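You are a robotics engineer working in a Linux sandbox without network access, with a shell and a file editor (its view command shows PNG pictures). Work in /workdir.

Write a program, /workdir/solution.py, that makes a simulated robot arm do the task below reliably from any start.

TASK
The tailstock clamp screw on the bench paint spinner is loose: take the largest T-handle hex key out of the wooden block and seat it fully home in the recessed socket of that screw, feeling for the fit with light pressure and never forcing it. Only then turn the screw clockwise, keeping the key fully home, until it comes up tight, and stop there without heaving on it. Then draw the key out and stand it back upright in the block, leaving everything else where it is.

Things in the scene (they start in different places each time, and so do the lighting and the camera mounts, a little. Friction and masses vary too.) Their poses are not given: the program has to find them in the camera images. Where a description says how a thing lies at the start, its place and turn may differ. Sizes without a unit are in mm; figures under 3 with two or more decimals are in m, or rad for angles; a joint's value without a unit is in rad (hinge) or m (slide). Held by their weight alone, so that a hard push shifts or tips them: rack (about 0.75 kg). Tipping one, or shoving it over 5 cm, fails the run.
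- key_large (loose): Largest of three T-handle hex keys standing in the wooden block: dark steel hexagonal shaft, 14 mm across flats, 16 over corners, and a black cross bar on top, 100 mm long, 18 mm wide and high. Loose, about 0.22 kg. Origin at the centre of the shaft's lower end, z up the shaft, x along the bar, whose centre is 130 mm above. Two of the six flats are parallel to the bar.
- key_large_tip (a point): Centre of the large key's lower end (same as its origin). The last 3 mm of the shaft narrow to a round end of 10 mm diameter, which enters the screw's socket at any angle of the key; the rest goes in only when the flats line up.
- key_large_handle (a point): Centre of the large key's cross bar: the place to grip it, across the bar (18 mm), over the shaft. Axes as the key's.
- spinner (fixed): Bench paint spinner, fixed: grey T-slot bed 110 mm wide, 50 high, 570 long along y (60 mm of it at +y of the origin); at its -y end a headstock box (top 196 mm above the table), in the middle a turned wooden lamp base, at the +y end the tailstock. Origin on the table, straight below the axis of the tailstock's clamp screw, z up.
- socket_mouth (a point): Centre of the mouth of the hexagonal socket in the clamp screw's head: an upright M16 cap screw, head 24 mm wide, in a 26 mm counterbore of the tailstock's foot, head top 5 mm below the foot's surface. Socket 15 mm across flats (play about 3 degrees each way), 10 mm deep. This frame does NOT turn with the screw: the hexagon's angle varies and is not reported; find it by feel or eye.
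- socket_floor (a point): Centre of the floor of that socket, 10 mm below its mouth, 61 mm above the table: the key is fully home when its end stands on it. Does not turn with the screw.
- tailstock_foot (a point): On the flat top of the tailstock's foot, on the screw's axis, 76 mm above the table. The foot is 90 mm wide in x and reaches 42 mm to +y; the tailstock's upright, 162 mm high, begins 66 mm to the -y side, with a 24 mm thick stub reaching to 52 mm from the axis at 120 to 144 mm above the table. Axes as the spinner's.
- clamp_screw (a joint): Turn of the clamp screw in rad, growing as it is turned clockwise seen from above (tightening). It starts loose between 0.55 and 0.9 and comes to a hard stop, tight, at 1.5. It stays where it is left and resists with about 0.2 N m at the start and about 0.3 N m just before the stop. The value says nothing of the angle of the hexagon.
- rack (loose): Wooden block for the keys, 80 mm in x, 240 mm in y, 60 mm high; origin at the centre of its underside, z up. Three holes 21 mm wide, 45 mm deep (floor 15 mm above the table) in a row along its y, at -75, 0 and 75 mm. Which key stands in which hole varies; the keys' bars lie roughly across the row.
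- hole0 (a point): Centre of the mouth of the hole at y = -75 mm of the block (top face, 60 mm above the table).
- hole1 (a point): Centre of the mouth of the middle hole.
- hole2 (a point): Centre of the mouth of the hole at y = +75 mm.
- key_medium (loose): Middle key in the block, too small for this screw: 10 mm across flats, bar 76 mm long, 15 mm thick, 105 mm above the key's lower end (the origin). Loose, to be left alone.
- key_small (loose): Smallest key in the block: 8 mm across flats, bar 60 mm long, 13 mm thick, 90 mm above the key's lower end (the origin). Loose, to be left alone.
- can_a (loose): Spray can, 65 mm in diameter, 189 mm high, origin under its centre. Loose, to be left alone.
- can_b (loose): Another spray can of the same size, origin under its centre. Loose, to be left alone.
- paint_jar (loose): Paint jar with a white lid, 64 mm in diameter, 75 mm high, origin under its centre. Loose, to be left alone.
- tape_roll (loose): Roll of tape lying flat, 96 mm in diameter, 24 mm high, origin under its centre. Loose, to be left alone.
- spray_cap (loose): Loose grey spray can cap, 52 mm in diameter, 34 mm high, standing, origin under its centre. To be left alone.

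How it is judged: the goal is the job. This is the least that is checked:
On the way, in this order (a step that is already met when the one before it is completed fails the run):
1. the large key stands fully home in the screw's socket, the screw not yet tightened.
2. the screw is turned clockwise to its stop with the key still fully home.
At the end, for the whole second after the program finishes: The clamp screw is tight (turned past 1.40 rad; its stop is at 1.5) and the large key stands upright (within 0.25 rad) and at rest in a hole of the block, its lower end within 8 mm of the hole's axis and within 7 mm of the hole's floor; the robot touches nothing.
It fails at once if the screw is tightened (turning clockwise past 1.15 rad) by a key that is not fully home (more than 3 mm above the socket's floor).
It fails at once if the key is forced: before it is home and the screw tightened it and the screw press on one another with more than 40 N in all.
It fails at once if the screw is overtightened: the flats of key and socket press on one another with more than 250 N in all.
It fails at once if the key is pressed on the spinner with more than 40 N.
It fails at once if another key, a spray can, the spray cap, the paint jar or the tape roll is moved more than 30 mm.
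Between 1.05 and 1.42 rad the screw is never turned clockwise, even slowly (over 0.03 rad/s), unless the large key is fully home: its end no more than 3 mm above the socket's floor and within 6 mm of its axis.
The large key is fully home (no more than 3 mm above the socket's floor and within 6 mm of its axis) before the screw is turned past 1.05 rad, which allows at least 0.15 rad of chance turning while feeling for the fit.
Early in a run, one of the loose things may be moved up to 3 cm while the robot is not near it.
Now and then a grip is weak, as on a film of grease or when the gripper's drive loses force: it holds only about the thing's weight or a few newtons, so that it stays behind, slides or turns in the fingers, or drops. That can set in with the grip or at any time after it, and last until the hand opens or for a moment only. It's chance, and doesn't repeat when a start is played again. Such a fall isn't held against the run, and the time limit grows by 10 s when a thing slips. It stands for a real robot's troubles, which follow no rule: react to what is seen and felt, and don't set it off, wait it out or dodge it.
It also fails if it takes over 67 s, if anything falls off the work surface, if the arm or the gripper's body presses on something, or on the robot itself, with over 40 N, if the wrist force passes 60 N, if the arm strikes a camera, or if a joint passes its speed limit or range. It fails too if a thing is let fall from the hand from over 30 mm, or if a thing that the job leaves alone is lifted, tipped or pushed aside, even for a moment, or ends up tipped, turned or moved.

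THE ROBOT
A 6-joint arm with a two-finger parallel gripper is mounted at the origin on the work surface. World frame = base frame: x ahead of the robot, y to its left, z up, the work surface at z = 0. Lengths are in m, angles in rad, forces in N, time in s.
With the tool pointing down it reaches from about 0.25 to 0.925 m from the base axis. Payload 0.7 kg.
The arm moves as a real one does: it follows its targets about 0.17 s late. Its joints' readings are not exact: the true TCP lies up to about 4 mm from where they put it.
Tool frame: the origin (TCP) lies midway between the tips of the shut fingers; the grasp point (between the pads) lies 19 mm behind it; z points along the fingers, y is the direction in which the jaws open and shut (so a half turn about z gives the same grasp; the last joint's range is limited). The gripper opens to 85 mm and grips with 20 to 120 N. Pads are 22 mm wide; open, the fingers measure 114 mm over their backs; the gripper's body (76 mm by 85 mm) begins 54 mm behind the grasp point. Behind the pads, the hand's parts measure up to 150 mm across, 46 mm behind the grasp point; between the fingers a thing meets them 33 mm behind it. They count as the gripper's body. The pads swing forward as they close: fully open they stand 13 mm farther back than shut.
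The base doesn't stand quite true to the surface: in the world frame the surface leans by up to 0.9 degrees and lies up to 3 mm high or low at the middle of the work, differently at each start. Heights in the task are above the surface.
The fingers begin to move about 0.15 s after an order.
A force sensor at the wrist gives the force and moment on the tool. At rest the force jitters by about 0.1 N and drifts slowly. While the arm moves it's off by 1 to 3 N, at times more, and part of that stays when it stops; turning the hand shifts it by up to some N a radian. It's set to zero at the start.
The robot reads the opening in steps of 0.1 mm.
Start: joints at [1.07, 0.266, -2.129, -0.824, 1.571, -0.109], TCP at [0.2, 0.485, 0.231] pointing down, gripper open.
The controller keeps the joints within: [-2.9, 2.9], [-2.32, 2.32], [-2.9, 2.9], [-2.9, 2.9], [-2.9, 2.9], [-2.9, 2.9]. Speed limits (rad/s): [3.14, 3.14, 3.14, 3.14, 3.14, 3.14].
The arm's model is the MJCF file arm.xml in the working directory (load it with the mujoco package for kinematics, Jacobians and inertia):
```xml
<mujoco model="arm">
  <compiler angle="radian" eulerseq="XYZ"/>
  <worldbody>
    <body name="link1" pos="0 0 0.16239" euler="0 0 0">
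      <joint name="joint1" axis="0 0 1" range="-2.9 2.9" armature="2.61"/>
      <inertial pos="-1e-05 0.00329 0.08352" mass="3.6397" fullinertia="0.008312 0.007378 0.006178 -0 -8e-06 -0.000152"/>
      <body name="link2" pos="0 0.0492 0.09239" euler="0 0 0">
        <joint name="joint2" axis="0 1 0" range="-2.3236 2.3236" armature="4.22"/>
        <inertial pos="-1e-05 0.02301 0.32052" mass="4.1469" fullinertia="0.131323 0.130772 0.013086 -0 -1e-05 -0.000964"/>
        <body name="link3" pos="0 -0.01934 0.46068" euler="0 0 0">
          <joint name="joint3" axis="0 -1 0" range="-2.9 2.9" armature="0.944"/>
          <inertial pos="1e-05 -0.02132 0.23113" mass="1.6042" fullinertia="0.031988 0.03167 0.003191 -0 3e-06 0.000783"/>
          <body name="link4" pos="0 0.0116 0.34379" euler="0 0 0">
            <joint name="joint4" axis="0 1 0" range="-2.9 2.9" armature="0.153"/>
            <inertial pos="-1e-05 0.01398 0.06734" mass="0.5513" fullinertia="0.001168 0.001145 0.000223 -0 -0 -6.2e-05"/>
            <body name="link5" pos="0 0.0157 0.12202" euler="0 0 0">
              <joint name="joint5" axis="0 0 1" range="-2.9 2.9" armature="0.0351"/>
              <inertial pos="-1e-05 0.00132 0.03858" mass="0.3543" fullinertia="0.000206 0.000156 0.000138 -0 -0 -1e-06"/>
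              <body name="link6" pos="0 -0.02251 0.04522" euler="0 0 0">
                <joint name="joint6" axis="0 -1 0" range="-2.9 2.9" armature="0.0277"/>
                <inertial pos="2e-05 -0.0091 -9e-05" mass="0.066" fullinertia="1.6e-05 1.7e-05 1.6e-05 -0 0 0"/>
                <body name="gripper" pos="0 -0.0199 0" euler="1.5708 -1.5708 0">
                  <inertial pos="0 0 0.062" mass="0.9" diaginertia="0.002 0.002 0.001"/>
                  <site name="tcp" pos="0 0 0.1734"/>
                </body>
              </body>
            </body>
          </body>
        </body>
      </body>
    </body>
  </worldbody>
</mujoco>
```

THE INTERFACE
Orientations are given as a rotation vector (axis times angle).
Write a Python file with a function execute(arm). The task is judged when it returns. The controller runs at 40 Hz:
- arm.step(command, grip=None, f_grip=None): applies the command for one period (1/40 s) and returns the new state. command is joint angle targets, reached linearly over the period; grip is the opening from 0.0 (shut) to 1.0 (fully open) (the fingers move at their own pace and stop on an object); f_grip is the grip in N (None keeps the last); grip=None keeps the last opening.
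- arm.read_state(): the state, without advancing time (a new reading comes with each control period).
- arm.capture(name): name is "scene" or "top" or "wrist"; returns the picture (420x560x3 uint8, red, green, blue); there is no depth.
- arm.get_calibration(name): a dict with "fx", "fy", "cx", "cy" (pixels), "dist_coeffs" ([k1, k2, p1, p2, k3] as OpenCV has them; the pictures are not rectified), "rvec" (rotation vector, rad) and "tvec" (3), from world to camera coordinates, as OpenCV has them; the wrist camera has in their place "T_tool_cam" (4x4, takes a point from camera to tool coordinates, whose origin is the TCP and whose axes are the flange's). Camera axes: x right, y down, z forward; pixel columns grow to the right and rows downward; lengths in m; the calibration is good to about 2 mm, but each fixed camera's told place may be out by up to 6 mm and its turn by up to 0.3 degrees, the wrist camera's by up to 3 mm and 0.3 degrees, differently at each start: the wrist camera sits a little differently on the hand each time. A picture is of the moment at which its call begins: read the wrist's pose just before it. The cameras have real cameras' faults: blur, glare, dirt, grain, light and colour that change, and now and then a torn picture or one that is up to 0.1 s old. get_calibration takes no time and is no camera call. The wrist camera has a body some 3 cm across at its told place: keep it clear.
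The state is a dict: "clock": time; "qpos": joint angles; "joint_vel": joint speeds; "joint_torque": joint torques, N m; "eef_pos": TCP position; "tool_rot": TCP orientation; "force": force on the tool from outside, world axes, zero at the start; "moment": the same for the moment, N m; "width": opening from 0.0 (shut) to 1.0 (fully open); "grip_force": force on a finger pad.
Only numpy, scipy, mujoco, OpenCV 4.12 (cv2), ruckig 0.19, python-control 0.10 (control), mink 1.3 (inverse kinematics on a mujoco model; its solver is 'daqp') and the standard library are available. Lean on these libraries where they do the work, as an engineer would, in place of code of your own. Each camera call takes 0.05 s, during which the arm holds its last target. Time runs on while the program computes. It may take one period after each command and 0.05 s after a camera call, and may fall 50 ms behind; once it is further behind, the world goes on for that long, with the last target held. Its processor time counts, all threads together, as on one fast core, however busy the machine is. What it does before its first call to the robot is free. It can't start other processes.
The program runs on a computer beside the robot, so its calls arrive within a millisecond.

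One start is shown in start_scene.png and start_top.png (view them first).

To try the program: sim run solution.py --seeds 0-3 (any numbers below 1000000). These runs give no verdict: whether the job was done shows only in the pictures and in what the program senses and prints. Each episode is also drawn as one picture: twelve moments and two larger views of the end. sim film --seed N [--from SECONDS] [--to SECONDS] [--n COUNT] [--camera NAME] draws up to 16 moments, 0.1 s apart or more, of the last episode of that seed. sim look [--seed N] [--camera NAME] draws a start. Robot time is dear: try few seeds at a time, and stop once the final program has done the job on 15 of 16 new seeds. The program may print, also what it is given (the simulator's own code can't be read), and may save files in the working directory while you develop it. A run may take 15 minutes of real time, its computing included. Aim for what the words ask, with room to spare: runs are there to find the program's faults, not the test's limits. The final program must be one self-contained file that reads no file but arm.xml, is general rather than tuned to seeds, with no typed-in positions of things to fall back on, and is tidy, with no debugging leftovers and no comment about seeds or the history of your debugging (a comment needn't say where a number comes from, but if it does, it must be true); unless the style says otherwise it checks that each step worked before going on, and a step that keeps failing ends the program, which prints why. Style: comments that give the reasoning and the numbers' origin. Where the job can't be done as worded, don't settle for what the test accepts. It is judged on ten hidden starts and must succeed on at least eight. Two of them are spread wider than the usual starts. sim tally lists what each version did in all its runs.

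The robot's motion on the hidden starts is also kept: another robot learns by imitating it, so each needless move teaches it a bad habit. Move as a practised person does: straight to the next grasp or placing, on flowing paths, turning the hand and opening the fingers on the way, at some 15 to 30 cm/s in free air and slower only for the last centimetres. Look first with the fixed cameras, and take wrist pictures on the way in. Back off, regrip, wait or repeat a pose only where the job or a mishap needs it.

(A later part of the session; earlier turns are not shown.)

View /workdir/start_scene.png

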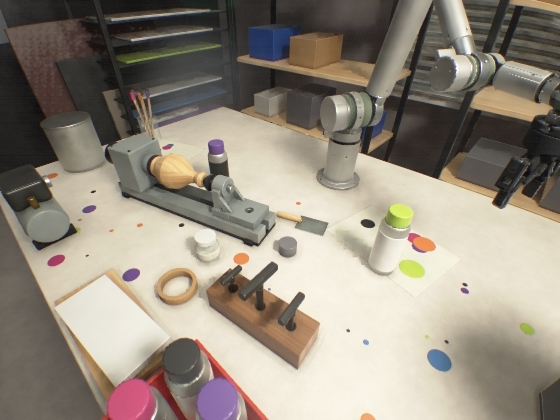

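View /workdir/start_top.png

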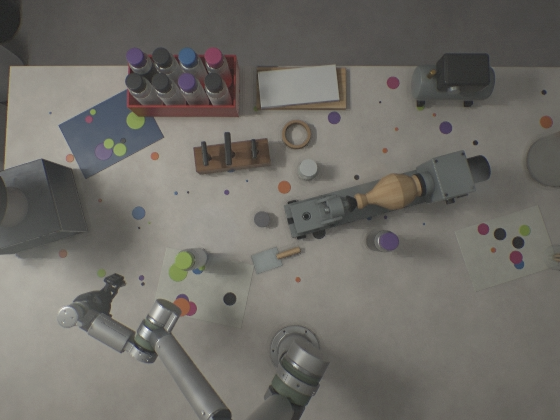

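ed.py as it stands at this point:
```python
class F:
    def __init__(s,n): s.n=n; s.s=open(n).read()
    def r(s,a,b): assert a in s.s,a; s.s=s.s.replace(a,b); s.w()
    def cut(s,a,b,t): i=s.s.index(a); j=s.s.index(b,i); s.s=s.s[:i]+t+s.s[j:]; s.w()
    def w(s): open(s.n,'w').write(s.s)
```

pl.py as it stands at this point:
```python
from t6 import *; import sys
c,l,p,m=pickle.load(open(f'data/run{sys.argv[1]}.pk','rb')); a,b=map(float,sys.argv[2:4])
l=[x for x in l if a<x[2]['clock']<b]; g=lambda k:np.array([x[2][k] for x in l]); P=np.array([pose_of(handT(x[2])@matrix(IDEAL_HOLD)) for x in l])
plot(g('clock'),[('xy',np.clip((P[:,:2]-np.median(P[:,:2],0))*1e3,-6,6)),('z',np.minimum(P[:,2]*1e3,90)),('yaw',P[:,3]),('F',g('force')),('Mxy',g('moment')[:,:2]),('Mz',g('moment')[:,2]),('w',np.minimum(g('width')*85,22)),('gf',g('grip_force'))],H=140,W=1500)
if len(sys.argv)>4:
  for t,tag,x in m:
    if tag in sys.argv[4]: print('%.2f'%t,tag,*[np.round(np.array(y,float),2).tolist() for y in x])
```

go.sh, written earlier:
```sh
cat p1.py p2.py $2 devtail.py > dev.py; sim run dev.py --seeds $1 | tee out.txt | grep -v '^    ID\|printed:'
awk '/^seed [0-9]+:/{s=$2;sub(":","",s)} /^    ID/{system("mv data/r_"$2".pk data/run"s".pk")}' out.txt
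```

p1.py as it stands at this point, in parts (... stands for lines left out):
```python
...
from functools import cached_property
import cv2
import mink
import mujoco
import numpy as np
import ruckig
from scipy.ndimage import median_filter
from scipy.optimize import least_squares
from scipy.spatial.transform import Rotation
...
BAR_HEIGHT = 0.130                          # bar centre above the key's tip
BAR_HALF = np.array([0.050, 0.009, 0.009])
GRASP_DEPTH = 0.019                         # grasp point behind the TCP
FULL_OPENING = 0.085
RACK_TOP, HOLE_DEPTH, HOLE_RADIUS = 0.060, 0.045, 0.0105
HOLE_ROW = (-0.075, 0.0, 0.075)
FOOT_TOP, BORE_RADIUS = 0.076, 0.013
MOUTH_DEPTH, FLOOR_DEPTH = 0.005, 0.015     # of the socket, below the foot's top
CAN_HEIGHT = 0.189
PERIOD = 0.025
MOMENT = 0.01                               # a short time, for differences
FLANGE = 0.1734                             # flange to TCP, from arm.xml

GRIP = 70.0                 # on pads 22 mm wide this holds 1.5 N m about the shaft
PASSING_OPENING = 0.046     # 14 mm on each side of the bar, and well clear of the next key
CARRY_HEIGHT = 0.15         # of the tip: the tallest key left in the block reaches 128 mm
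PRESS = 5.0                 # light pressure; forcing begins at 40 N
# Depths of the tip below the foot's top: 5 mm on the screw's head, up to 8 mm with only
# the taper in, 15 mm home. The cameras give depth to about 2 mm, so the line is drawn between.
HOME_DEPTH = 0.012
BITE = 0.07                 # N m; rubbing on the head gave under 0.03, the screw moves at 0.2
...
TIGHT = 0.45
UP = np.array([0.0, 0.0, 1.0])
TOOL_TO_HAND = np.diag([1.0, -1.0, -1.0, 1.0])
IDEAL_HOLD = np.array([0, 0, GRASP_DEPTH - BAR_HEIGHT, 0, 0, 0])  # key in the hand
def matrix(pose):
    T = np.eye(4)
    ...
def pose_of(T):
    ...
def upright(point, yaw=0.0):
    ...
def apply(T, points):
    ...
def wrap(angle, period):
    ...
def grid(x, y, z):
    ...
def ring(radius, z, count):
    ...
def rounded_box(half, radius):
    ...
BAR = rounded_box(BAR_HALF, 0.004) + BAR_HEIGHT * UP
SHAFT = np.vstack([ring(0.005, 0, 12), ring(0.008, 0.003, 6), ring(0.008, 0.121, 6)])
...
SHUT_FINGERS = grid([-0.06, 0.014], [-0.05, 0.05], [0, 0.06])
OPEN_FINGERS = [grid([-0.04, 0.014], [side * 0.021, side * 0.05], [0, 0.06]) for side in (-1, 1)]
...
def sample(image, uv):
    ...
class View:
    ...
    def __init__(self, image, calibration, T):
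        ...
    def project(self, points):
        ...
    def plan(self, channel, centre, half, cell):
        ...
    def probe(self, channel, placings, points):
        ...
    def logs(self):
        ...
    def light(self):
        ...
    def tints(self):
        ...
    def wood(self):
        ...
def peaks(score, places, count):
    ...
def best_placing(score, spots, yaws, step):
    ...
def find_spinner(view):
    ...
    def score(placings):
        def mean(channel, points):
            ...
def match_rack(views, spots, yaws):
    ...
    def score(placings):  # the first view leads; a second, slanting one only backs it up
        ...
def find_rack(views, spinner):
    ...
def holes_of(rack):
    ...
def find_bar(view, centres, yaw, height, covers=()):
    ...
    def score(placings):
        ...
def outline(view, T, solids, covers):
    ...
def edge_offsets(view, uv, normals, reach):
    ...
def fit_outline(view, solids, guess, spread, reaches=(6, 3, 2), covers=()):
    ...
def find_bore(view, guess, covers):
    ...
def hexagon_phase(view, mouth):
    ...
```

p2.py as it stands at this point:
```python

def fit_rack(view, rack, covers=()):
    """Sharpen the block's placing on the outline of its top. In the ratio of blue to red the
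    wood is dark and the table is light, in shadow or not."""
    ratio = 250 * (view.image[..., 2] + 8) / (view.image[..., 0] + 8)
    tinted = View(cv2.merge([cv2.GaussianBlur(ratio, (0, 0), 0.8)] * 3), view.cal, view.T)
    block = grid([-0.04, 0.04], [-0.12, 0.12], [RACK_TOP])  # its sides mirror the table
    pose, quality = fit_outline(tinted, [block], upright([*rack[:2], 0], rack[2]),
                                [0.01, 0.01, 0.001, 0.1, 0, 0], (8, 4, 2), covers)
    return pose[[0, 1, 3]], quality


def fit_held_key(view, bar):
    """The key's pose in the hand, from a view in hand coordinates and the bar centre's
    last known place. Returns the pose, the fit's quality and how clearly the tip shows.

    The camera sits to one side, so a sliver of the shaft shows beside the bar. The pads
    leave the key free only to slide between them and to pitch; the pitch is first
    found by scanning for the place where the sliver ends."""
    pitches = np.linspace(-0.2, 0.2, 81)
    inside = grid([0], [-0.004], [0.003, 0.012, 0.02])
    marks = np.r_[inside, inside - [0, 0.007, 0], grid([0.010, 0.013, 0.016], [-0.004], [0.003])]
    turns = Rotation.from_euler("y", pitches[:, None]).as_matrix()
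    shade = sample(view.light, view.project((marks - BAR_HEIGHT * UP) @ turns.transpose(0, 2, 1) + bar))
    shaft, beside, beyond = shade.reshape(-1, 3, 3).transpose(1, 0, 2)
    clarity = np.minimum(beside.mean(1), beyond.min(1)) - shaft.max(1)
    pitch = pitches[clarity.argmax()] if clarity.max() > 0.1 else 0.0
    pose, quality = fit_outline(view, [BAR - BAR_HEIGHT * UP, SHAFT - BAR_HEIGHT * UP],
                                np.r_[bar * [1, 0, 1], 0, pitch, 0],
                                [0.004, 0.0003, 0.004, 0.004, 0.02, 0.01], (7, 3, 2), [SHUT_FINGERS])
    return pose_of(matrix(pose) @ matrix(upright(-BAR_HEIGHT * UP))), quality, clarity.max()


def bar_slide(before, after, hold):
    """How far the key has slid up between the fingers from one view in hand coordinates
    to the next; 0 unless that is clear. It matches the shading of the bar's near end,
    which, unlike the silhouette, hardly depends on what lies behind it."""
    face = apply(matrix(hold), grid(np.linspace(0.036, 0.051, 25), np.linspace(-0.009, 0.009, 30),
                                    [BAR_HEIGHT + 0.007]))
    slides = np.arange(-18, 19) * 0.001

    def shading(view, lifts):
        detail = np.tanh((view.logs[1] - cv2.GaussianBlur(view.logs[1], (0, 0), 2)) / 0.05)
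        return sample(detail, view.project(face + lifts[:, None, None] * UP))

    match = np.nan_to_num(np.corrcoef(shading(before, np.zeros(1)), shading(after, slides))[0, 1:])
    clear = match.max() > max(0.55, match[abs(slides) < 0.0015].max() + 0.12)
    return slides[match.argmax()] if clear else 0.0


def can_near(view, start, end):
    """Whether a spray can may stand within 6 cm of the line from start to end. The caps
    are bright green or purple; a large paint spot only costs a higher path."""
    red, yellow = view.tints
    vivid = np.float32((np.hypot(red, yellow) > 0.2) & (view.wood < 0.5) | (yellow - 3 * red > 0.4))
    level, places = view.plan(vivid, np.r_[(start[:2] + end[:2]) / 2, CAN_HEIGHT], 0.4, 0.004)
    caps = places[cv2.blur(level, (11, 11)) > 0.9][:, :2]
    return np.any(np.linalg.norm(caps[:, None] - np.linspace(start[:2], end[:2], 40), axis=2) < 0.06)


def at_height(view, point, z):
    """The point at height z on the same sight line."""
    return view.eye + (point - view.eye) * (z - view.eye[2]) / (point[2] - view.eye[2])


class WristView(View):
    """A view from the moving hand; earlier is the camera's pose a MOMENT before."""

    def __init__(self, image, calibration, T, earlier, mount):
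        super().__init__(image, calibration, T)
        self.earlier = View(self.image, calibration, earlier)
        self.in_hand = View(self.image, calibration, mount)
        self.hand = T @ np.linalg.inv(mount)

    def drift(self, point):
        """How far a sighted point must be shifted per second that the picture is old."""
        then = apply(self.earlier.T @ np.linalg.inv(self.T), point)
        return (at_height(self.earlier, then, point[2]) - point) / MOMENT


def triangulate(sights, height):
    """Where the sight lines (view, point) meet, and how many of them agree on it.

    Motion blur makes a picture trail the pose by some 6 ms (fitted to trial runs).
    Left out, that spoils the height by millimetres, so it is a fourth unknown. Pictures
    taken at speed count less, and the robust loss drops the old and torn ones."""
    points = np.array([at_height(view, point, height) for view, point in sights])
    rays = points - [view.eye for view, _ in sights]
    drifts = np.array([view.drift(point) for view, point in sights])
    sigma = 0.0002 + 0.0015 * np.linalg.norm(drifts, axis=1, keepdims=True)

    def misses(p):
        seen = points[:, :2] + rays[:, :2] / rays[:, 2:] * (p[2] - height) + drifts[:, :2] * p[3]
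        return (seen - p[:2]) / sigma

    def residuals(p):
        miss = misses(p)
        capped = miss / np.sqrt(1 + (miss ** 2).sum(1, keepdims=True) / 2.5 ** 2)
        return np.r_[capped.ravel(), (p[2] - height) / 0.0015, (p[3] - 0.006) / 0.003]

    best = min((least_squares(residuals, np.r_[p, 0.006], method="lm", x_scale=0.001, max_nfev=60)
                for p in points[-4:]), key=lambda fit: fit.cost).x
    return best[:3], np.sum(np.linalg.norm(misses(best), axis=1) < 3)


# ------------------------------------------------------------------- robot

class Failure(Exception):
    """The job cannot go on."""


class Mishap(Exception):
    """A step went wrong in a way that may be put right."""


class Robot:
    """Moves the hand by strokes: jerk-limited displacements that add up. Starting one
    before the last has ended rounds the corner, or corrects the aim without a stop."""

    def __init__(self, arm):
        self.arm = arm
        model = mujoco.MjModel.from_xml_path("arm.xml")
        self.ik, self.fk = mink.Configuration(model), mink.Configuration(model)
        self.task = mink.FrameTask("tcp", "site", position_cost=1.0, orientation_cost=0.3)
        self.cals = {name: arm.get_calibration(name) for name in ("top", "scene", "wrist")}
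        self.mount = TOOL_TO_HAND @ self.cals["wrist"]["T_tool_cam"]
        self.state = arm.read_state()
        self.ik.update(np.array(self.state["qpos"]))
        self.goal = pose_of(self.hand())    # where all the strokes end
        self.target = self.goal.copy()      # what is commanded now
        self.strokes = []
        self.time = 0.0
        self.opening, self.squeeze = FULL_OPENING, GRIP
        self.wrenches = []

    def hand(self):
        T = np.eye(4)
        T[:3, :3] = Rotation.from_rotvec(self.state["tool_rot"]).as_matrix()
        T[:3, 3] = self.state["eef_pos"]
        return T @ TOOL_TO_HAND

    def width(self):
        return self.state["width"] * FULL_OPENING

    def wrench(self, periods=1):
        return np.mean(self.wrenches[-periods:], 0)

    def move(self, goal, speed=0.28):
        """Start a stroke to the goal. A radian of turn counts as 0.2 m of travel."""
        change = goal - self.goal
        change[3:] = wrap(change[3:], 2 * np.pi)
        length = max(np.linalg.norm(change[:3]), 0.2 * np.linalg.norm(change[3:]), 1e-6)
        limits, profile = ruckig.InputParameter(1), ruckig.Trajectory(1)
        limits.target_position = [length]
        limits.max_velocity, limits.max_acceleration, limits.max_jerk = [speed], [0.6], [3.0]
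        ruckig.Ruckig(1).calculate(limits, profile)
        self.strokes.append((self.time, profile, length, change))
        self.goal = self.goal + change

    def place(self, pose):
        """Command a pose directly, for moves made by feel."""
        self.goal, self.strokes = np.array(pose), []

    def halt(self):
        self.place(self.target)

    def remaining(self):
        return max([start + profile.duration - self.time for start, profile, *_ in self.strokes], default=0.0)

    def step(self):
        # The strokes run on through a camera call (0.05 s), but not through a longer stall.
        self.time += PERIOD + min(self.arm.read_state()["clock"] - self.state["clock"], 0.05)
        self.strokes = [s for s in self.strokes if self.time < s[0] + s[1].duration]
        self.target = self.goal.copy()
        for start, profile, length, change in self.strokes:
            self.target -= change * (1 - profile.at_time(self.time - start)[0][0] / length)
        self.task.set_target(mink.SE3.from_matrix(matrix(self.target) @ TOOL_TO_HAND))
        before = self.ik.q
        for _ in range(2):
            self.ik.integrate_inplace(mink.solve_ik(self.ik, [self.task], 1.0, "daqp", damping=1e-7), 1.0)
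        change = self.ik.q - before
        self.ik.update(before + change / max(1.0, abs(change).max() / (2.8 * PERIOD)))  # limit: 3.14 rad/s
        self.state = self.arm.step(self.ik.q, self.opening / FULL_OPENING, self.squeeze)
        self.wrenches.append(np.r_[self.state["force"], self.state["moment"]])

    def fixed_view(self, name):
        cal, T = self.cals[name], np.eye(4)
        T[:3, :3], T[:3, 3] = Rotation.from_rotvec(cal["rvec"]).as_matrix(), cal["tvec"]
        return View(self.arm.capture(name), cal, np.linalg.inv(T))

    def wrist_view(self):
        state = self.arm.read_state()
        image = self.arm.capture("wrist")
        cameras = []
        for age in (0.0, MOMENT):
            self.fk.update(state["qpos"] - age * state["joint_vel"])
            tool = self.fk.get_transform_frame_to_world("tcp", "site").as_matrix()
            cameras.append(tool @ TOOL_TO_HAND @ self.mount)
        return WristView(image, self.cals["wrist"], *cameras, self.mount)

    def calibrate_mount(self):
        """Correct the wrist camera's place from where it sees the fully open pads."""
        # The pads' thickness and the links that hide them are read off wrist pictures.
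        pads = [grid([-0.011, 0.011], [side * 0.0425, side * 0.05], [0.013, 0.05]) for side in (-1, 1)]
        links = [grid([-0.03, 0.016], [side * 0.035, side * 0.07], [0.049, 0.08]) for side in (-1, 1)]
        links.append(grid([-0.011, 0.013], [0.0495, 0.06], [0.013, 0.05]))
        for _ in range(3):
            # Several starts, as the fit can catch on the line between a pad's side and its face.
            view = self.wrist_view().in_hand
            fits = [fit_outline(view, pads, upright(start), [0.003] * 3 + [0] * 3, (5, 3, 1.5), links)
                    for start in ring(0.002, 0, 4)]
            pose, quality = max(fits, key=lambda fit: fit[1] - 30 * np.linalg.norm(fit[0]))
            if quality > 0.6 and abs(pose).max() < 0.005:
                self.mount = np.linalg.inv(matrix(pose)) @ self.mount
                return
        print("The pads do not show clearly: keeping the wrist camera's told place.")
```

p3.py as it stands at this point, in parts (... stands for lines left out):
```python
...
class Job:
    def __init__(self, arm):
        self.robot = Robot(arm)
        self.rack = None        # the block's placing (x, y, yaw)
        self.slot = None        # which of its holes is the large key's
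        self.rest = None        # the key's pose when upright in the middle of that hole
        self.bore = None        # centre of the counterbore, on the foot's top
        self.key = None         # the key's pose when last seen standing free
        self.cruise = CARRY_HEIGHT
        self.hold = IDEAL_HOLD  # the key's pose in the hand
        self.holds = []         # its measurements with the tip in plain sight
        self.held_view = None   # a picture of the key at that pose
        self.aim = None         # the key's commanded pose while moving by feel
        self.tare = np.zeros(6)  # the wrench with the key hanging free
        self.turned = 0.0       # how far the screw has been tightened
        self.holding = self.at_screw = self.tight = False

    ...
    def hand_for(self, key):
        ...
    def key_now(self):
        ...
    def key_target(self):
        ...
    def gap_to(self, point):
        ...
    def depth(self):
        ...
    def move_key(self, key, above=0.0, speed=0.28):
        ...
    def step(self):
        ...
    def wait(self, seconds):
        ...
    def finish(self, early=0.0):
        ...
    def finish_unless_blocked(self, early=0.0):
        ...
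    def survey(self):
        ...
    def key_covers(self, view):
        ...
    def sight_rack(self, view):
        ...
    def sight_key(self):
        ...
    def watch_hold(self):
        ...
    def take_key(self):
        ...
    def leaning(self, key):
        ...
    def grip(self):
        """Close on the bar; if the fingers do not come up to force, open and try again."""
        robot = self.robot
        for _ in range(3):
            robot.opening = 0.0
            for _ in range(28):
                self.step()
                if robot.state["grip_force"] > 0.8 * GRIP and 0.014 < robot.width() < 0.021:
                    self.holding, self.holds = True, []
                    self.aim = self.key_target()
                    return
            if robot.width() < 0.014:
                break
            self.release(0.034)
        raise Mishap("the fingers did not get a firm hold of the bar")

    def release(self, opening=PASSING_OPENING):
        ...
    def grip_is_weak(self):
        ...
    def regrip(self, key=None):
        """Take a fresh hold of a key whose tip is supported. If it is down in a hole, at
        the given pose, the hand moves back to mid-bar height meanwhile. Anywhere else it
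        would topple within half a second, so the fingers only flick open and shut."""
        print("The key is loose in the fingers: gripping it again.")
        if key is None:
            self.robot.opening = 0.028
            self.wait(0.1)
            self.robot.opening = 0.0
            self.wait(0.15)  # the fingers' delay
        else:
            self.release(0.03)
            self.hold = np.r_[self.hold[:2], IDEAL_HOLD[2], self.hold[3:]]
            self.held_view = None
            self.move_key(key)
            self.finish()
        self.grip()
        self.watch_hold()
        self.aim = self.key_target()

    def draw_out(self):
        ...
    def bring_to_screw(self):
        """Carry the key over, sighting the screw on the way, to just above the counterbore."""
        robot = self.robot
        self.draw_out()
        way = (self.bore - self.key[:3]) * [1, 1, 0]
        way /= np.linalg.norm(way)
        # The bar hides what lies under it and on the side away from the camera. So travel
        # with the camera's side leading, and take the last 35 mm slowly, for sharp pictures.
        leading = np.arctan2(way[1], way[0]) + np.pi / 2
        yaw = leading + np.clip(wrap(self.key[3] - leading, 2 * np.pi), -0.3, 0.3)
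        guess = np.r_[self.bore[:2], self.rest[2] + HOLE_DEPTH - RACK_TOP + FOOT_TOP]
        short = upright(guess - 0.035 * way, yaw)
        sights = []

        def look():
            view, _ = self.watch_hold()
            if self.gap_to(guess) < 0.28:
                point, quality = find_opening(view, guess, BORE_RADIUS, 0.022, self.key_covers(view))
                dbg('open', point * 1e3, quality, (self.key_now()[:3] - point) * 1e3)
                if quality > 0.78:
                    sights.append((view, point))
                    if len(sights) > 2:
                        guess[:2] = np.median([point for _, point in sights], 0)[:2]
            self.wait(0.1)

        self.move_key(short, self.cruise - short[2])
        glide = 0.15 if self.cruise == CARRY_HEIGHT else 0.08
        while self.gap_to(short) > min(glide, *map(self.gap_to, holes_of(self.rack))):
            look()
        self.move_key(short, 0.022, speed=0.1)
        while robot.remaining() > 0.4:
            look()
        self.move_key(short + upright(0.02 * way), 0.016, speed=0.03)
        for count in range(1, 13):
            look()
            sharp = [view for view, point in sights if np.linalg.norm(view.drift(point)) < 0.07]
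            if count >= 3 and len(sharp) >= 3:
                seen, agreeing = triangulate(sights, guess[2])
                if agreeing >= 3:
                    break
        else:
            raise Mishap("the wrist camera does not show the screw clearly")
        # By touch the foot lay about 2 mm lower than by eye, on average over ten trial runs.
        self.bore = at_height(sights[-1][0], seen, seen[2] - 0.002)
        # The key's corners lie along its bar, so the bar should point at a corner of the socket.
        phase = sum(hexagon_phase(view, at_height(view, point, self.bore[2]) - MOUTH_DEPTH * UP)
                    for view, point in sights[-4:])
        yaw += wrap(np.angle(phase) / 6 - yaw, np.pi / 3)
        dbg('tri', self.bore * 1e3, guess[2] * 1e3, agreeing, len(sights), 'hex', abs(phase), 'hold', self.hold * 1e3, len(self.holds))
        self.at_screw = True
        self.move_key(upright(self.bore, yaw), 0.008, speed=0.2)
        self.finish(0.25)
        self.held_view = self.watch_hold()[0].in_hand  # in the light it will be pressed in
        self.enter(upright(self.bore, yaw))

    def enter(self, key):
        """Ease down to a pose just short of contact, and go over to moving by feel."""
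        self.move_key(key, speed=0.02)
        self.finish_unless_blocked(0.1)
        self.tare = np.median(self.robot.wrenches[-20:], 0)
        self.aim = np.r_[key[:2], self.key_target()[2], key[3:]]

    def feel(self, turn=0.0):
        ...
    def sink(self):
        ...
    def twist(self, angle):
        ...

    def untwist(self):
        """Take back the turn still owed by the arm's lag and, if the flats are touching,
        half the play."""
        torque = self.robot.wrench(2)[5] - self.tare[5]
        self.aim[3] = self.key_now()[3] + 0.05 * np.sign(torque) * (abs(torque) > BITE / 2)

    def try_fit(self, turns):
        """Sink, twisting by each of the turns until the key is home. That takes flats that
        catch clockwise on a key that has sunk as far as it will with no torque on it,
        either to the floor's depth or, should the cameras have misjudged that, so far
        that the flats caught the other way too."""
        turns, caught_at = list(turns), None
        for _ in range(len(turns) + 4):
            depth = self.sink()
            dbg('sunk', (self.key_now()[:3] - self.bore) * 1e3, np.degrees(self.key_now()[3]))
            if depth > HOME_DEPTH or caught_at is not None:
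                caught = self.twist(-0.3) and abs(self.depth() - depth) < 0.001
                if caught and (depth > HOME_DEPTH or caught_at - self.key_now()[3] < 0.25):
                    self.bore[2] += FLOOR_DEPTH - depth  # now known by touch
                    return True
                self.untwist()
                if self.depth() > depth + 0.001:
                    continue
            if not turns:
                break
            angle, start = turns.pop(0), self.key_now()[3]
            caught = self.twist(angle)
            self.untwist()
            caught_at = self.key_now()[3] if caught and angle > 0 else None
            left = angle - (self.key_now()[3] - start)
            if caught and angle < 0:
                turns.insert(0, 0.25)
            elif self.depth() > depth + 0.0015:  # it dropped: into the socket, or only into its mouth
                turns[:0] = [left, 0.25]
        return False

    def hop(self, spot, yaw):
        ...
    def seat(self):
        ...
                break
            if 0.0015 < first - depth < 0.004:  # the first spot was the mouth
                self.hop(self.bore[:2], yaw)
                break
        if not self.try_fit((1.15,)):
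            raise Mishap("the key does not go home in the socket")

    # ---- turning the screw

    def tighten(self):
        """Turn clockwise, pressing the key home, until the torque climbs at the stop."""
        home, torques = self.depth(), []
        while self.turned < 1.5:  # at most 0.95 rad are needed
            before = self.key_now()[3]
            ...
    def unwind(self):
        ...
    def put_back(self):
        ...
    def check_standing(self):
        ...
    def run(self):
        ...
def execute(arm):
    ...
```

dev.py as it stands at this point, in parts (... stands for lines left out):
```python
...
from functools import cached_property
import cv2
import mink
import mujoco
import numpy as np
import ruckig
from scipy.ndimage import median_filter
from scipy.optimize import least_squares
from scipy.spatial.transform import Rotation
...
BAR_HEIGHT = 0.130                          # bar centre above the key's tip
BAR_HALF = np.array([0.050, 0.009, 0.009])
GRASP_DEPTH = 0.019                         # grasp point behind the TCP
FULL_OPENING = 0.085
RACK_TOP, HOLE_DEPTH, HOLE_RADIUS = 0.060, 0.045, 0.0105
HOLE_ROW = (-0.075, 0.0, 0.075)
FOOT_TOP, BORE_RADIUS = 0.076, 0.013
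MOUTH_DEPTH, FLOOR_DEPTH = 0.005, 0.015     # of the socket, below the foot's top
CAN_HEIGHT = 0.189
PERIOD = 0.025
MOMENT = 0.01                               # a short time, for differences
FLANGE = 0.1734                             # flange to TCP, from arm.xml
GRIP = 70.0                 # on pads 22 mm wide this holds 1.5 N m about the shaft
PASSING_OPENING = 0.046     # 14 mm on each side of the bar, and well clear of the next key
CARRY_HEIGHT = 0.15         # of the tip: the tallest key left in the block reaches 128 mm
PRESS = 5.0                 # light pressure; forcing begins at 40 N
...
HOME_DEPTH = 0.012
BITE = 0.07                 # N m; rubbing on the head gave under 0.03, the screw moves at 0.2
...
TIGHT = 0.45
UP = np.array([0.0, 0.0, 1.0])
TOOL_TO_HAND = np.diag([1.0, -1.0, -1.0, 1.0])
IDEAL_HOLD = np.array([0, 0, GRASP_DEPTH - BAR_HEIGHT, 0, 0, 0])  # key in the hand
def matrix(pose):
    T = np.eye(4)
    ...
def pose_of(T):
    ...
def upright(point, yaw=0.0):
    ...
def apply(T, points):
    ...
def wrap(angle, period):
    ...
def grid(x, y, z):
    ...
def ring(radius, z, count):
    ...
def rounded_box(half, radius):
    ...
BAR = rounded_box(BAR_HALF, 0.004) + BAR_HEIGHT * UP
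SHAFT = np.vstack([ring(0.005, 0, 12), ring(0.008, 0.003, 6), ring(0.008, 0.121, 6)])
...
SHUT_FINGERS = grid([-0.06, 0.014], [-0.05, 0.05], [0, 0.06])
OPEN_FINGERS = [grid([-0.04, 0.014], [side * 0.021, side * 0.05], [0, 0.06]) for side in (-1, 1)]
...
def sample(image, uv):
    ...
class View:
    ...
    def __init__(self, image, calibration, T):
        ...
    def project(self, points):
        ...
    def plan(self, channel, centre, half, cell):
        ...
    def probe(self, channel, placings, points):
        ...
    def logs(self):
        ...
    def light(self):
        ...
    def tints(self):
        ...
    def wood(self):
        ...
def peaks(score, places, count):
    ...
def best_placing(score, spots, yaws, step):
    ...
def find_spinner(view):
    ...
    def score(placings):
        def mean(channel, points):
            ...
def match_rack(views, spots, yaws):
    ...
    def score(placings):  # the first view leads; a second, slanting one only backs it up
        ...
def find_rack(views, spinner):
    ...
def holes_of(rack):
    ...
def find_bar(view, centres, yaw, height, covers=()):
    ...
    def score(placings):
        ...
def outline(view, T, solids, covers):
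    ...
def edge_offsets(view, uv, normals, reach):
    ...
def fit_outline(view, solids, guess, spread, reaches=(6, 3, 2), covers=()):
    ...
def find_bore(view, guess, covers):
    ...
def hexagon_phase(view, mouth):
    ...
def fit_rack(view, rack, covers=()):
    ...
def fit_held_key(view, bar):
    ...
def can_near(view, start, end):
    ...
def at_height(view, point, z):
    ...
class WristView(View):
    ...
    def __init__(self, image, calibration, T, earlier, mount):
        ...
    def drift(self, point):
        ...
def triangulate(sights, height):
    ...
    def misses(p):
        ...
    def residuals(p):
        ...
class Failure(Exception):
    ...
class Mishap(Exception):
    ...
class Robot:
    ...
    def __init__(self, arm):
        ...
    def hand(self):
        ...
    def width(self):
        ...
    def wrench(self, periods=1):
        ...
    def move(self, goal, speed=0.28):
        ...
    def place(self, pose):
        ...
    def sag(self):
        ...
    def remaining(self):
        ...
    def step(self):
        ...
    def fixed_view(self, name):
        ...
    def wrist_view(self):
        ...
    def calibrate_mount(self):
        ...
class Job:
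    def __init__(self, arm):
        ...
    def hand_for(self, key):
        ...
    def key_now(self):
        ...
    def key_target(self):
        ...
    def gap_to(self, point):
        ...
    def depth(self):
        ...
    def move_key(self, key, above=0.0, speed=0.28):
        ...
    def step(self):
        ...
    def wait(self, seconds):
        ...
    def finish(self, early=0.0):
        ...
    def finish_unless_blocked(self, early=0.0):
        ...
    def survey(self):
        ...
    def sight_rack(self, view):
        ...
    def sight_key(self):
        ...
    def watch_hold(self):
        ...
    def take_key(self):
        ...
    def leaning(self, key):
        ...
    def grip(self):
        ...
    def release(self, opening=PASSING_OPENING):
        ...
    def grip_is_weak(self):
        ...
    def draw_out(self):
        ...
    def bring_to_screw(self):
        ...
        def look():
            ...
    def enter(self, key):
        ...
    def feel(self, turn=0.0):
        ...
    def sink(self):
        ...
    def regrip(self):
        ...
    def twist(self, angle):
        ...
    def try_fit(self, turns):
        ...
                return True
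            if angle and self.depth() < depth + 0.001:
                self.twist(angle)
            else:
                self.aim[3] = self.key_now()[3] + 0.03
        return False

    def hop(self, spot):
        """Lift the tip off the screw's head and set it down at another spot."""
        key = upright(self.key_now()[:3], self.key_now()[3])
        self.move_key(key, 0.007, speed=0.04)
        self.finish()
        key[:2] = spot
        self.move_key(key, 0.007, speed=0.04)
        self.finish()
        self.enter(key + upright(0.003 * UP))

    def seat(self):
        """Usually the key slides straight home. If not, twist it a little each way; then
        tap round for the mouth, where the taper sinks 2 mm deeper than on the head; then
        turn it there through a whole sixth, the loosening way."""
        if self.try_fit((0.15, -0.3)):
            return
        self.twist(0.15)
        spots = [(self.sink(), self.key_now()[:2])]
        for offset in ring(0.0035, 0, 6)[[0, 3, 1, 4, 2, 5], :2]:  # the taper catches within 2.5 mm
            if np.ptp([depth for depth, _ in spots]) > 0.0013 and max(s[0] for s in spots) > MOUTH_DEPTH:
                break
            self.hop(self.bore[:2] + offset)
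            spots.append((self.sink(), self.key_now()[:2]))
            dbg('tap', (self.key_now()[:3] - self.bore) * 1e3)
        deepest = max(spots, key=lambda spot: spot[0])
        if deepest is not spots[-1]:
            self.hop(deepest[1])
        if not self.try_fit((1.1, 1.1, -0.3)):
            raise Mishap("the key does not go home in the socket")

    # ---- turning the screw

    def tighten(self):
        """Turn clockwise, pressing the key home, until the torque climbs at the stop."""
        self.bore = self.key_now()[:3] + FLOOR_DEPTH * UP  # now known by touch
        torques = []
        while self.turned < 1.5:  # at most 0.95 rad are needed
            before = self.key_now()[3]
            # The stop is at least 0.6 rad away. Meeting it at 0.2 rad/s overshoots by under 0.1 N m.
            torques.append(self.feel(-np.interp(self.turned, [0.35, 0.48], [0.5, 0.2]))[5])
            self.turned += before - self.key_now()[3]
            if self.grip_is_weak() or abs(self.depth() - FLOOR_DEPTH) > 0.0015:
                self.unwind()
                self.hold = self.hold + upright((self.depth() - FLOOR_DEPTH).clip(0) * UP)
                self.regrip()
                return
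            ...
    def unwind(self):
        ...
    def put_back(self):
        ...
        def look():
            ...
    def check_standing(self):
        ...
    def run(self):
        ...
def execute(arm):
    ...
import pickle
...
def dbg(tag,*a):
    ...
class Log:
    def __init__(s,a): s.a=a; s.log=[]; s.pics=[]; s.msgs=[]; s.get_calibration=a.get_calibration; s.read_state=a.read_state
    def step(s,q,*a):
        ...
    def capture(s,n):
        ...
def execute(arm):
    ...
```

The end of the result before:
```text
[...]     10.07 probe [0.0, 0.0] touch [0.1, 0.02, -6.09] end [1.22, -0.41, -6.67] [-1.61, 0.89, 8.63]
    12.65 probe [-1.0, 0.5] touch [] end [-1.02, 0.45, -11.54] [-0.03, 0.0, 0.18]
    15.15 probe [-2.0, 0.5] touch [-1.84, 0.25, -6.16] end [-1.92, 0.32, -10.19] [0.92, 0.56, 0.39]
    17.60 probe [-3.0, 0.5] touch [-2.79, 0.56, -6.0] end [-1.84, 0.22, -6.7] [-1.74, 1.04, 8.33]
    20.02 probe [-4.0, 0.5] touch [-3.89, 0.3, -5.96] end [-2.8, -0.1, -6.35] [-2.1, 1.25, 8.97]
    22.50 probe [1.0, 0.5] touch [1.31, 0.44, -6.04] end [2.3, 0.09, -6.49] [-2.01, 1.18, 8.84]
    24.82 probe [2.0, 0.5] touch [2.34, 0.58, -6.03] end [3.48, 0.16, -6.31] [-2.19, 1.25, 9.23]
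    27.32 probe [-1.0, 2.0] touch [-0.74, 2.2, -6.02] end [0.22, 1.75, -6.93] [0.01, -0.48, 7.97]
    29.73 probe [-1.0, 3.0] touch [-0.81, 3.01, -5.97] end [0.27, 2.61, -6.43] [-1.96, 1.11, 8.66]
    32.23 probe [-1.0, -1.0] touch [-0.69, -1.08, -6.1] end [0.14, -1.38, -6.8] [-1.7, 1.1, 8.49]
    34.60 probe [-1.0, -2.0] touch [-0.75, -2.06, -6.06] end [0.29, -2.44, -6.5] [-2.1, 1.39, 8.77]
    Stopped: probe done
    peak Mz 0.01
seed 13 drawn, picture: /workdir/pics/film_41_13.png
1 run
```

```bash
cd /workdir; python - <<'E'
from ed import F
f=F('p1.py')
f.r("# flange to TCP, from arm.xml\n","# flange to TCP, from arm.xml\nWRIST = 0.2158                              # joint 5's axis to TCP, likewise\n")
f=F('p2.py')
f.r('''    def wrench(''','''    def axes(self):
        """The level directions outwards along the arm and across it."""
        c, s = np.cos(self.state["qpos"][0]), np.sin(self.state["qpos"][0])
        return np.array([c, s, 0]), np.array([-s, c, 0])

    def wrench(''')
f=F('p3.py')
f.r('''        self.tare = np.zeros(6) ''','''        self.swing = 0.0        # how far its tip is swung across the arm from there
        self.tare = np.zeros(6) ''')
f.r("self.aim = self.key_target()","self.aim, self.swing = self.key_target(), 0.0")
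f.r("self.aim = np.r_[key[:2], self.key_target()[2], key[3:]]","self.aim, self.swing = np.r_[key[:2], self.key_target()[2], key[3:]], 0.0")
f.cut("    def feel(","    def sink(",'''    def feel(self, turn=0.0, press=PRESS):
        """One period of pressing lightly, turning at the given rate and yielding sideways.
        Returns the wrench on the key."""
        wrench = self.robot.wrench(2) - self.tare
        outwards, across = self.robot.axes()
        # The moments, over the lever from wrist to tip, give the side force more finely
        # than the force readings do.
        side = np.cross(UP, wrench[3:]) / (FLANGE - self.hold[2])

        def give(force, slack, rate):
            return np.clip(rate * (force - np.clip(force, -slack, slack)), -0.005, 0.005) * PERIOD

        # The big joints stick for some mm on reversing, so chasing small forces with them
        # only makes larger ones. Across the arm the light joint 5 can yield alone. Along it,
        # pressing makes a side force of its own: a quarter of the pressure in trials.
        self.swing += give(side @ across, 0.6, 0.002)
        self.aim[:3] += outwards * give(side @ outwards + 0.25 * wrench[2],
                                        1.5 if self.depth() < HOME_DEPTH else 6.0, 0.001)
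        # At 8 mm/s the arm's lag leaves 1.4 mm of travel at contact, which makes about 9 N.
        self.aim[2] += give(wrench[2], 3 * PRESS, 0.001) - 0.008 * np.clip(1 - wrench[2] / press, 0, 1) * PERIOD
        self.aim[3] += turn * PERIOD
        hand = matrix(self.hand_for(self.aim))
        tilt = Rotation.from_rotvec(outwards * self.swing / (WRIST - self.hold[2])).as_matrix()
        hand[:3, :3], hand[:3, 3] = tilt @ hand[:3, :3], hand[:3, 3] + WRIST * (UP - tilt @ UP)
        self.robot.place(pose_of(hand))
        self.step()
        return self.robot.wrench() - self.tare

''')
f.cut("    def hop(","    # ---- turning",'''    def hop(self, spot):
        """Lift the tip off the screw's head and bring it down towards another spot."""
        self.move_key(self.key_target(), 0.008, speed=0.04)
        self.finish(0.1)
        self.move_key(spot, 0.007, speed=0.1)
        self.finish()
        self.enter(spot + upright(0.003 * UP))

    def rub(self, head):
        """Rub the tip to and fro on the screw's head until it dips into the mouth. As the
        pressure grows the arm bends and the tip creeps about 2 mm outwards, so the strokes
        cover a patch. Returns whether it dipped, and the head's depth as far as it is known."""
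        for _ in range(120):
            if self.feel(press=1.5)[2] > 1.0 or self.depth() > head + 0.0015:
                break
        head = min(head, self.depth())
        for phase in np.linspace(0, 1, 110):
            if self.depth() > head + 0.0015:
                self.swing = (self.key_now() - self.aim)[:3] @ self.robot.axes()[1]
                return True, head
            self.swing = 0.004 * np.sin(4 * np.pi * phase)
            self.feel(press=2 + 1.2 * PRESS * phase)
        return False, head

    def seat(self):
        """Usually the key slides straight home. In trials the tip snagged on the head
        when about 1 mm off; then rub for the mouth, and twist there to find the flats:
        a little each way, then through a whole sixth of a turn, the loosening way."""
        yaw, head = self.aim[3], self.sink()
        if head > MOUTH_DEPTH + 0.0035 and self.try_fit((0.15, -0.3), head):
            return
        for shift in (None, -0.002, -0.0045, 0.001):
            if shift:
                self.hop(upright(self.bore + shift * self.robot.axes()[0] - head * UP, yaw))
            dipped, head = self.rub(head)
            dbg('rub', dipped, head * 1e3, (self.key_now()[:3] - self.bore) * 1e3)
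            if dipped and self.try_fit((0.15, -0.3, 1.15), self.sink()):
                return
        raise Mishap("the key does not go home in the socket")

''')
f.cut("    def try_fit","    def hop",'''    def try_fit(self, turns, depth):
        """From rest at the given depth, twist by each of the turns until the key is home.
        That takes flats that catch clockwise on a key that has sunk as far as it will with
        no torque on it, either to the floor's depth or, should the cameras have misjudged
        that, so far that the flats caught the other way too."""
        turns, caught_at = list(turns), None
        for _ in range(len(turns) + 4):
            dbg('sunk', (self.key_now()[:3] - self.bore) * 1e3, np.degrees(self.key_now()[3]))
            if depth > HOME_DEPTH or caught_at is not None:
                caught = self.twist(-0.3) and abs(self.depth() - depth) < 0.001
                if caught and (depth > HOME_DEPTH or caught_at - self.key_now()[3] < 0.25):
                    self.bore[2] += FLOOR_DEPTH - depth  # now known by touch
                    return True
                self.untwist()
            if self.depth() < depth + 0.001:
                if not turns:
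                    break
                angle, start = turns.pop(0), self.key_now()[3]
                caught = self.twist(angle)
                self.untwist()
                caught_at = self.key_now()[3] if caught and angle > 0 else None
                if caught and angle < 0:
                    turns.insert(0, 0.25)
                elif self.depth() > depth + 0.0015:  # it dropped, perhaps only into the mouth
                    turns[:0] = [angle - (self.key_now()[3] - start), 0.25]
            depth = self.sink()
        return False

''')
f.r('''        self.move_key(upright(self.bore, yaw), 0.008''','''        # Aim a hair inwards: a tip that lands on the head skids outwards under pressure.
        entry = upright(self.bore - 0.0004 * robot.axes()[0], yaw)
        self.move_key(entry, 0.008''')
f.r("self.enter(upright(self.bore, yaw))","self.enter(entry)")
E
cat > inj_pos.py <<'E'

_t=triangulate
def triangulate(s,h):
    p,n=_t(s,h); a=h*1e7; o=.0025*np.array([np.cos(a),np.sin(a),0]); dbg('INJ',o*1e3); return p+o,n
E
sh go.sh 13; sh go.sh 18-20 inj_pos.py; sh go.sh 15 "inj_pos.py inj_hex.py"; python pl.py 18 9 30
```

View /workdir/m.png

```text
seed 13: ran (21.72 s)
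  peaks (forces smoothed over 0.04 s; joint_speed as a share of its limit): {'wrist_N': 10.02, 'joint_speed': 0.22}
    0.15 survey 2.08 0.58 [0.54, 0.21, -0.25] [0.52, 0.13, -0.23] [0.58, -0.16, 0.08] 0.15
    2.98 off -0.57 0.78 13.31
    7.42 tri [577.57, -161.6, 72.6] 74.31 11.0 11.0 hex 0.18 hold [-1.17, 0.26, -112.42, 0.0, 0.0, 0.0] 5.0
    11.10 sunk [0.61, -0.14, -16.04] 12.98
    11.62 twist -0.3 -0.09 1.0 16.06
    13.72 tight 0.71 0.28 [0.65, -0.73, -15.02]
    19.00 down [0.25, 0.16, -0.46] [-1.08, 0.03] [-0.98, 0.36, -112.02, 0.0, 0.0, 0.0]
    20.43 stands [4.81, -1.53, 4.75]
    Done: the screw is tight and the key stands in the block.
    peak Mz 0.50
seed 13 drawn, picture: /workdir/pics/film_42_13.png
1 run
seed 18: ran (27.96 s, 0.11 s of it while the program computed)
  peaks (forces smoothed over 0.04 s; joint_speed as a share of its limit): {'wrist_N': 14.87, 'joint_speed': 0.28}
    0.20 survey 2.1 0.74 [0.44, 0.34, 0.24] [0.44, 0.34, 0.38] [0.52, 0.0, 0.08] 0.15
    2.17 off -1.22 0.61 14.6
    6.78 INJ [1.19, 2.2, 0.0]
    6.78 tri [522.37, -6.45, 75.11] 75.6 11.0 11.0 hex 0.08 hold [1.69, 0.09, -111.28, 0.0, 0.0, 0.0] 4.0
    11.85 rub 0.0 4.27 [3.05, -2.8, -4.16]
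    14.68 rub 1.0 3.98 [-2.28, -2.63, -5.65]
    16.25 sunk [-0.98, -1.87, -13.99] 48.73
    17.07 twist -0.3 -0.16 1.0 14.01
    19.90 tight 0.85 0.27 [-0.21, -2.47, -15.04]
    25.18 down [0.22, 0.23, 0.82] [0.62, 0.4] [1.99, 0.22, -110.72, 0.0, 0.0, 0.0]
    26.60 stands [-0.62, 0.09, -0.24]
    Done: the screw is tight and the key stands in the block.
    peak Mz 0.49
seed 19: ran (24.87 s, 0.12 s of it while the program computed)
  peaks (forces smoothed over 0.04 s; joint_speed as a share of its limit): {'wrist_N': 12.51, 'joint_speed': 0.21}
    0.21 survey 2.18 0.71 [0.55, 0.31, -0.05] [0.55, 0.39, -0.08] [0.43, -0.16, 0.08] 0.15
    2.48 off -2.24 -0.23 12.88
    7.68 INJ [-1.52, 1.98, 0.0]
    7.68 tri [422.04, -172.64, 71.87] 73.88 8.0 9.0 hex 0.14 hold [1.68, 0.65, -109.13, 0.0, 0.0, 0.0] 5.0
    11.23 rub 1.0 5.56 [-0.97, -2.8, -7.08]
    12.66 sunk [1.48, -2.15, -15.24] -26.61
    13.16 twist -0.3 -0.08 1.0 15.24
    16.26 tight 0.91 0.3 [0.8, -3.66, -15.01]
    22.08 down [0.42, 0.49, 2.82] [0.0, 0.07] [1.53, 0.63, -108.7, 0.0, 0.0, 0.0]
    23.51 stands [-1.19, 0.42, -0.09]
    Done: the screw is tight and the key stands in the block.
    peak Mz 0.53
seed 20: ran (23.52 s, 0.12 s of it while the program computed)
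  peaks (forces smoothed over 0.04 s; joint_speed as a share of its limit): {'wrist_N': 11.22, 'joint_speed': 0.22}
    0.15 survey 2.15 0.66 [0.52, 0.18, -0.12] [0.52, 0.18, 0.07] [0.42, -0.13, 0.08] 0.15
    2.77 off -1.68 1.6 14.34
    7.50 INJ [-0.49, 2.45, 0.0]
    7.50 tri [418.1, -124.02, 74.31] 75.34 10.0 10.0 hex 0.14 hold [2.13, -0.44, -113.27, 0.0, 0.0, 0.0] 4.0
    10.85 rub 1.0 3.72 [-0.47, -2.86, -5.3]
    12.18 sunk [1.66, -2.26, -13.34] 17.64
    12.78 twist -0.3 -0.11 1.0 13.33
    15.20 tight 0.77 0.32 [1.65, -3.64, -14.98]
    20.73 down [0.32, 0.06, -1.25] [-0.04, -0.4] [1.63, -0.25, -112.81, 0.0, 0.0, 0.0]
    22.15 stands [-0.69, 1.38, -3.49]
    Done: the screw is tight and the key stands in the block.
    peak Mz 0.53
seed 18 drawn, picture: /workdir/pics/film_45_18.png
seed 19 drawn, picture: /workdir/pics/film_45_19.png
seed 20 drawn, picture: /workdir/pics/film_45_20.png
3 run
seed 15: ran (31.5 s, 0.05 s of it while the program computed)
  peaks (forces smoothed over 0.04 s; joint_speed as a share of its limit): {'wrist_N': 15.7, 'joint_speed': 0.17}
    0.15 survey 2.12 0.77 [0.58, 0.26, 0.04] [0.58, 0.26, -0.03] [0.5, 0.01, 0.08] 0.15
    2.70 off -0.07 -0.89 13.35
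    7.00 INJ [1.8, -1.74, 0.0]
    7.00 tri [505.41, 1.48, 71.07] 74.35 10.0 14.0 hex 0.08 hold [-0.45, 0.97, -111.99, 0.0, 0.0, 0.0] 2.0
    11.80 rub 0.0 5.21 [2.31, -3.5, -5.1]
    13.78 rub 1.0 4.91 [-1.89, 2.53, -6.73]
    14.22 sunk [-0.92, 2.03, -7.9] -9.64
    15.03 twist 0.15 0.16 0.0 7.94
    15.20 sunk [-0.78, 1.62, -7.94] -0.19
    16.55 twist -0.3 -0.3 0.0 7.96
    16.73 sunk [-0.49, 1.7, -7.97] -18.24
    19.45 twist 1.15 0.65 0.0 10.05
    20.32 sunk [-0.66, 1.66, -14.86] 19.02
    20.65 twist -0.3 -0.04 1.0 14.89
    23.57 tight 0.87 0.3 [0.16, 0.99, -15.07]
    28.73 down [0.27, 0.37, -0.73] [-0.95, 0.45] [-0.18, 0.79, -112.29, 0.0, 0.0, 0.0]
    30.15 stands [0.44, -0.37, -0.66]
    Done: the screw is tight and the key stands in the block.
    peak Mz 0.47
seed 15 drawn, picture: /workdir/pics/film_46_15.png
1 run
```

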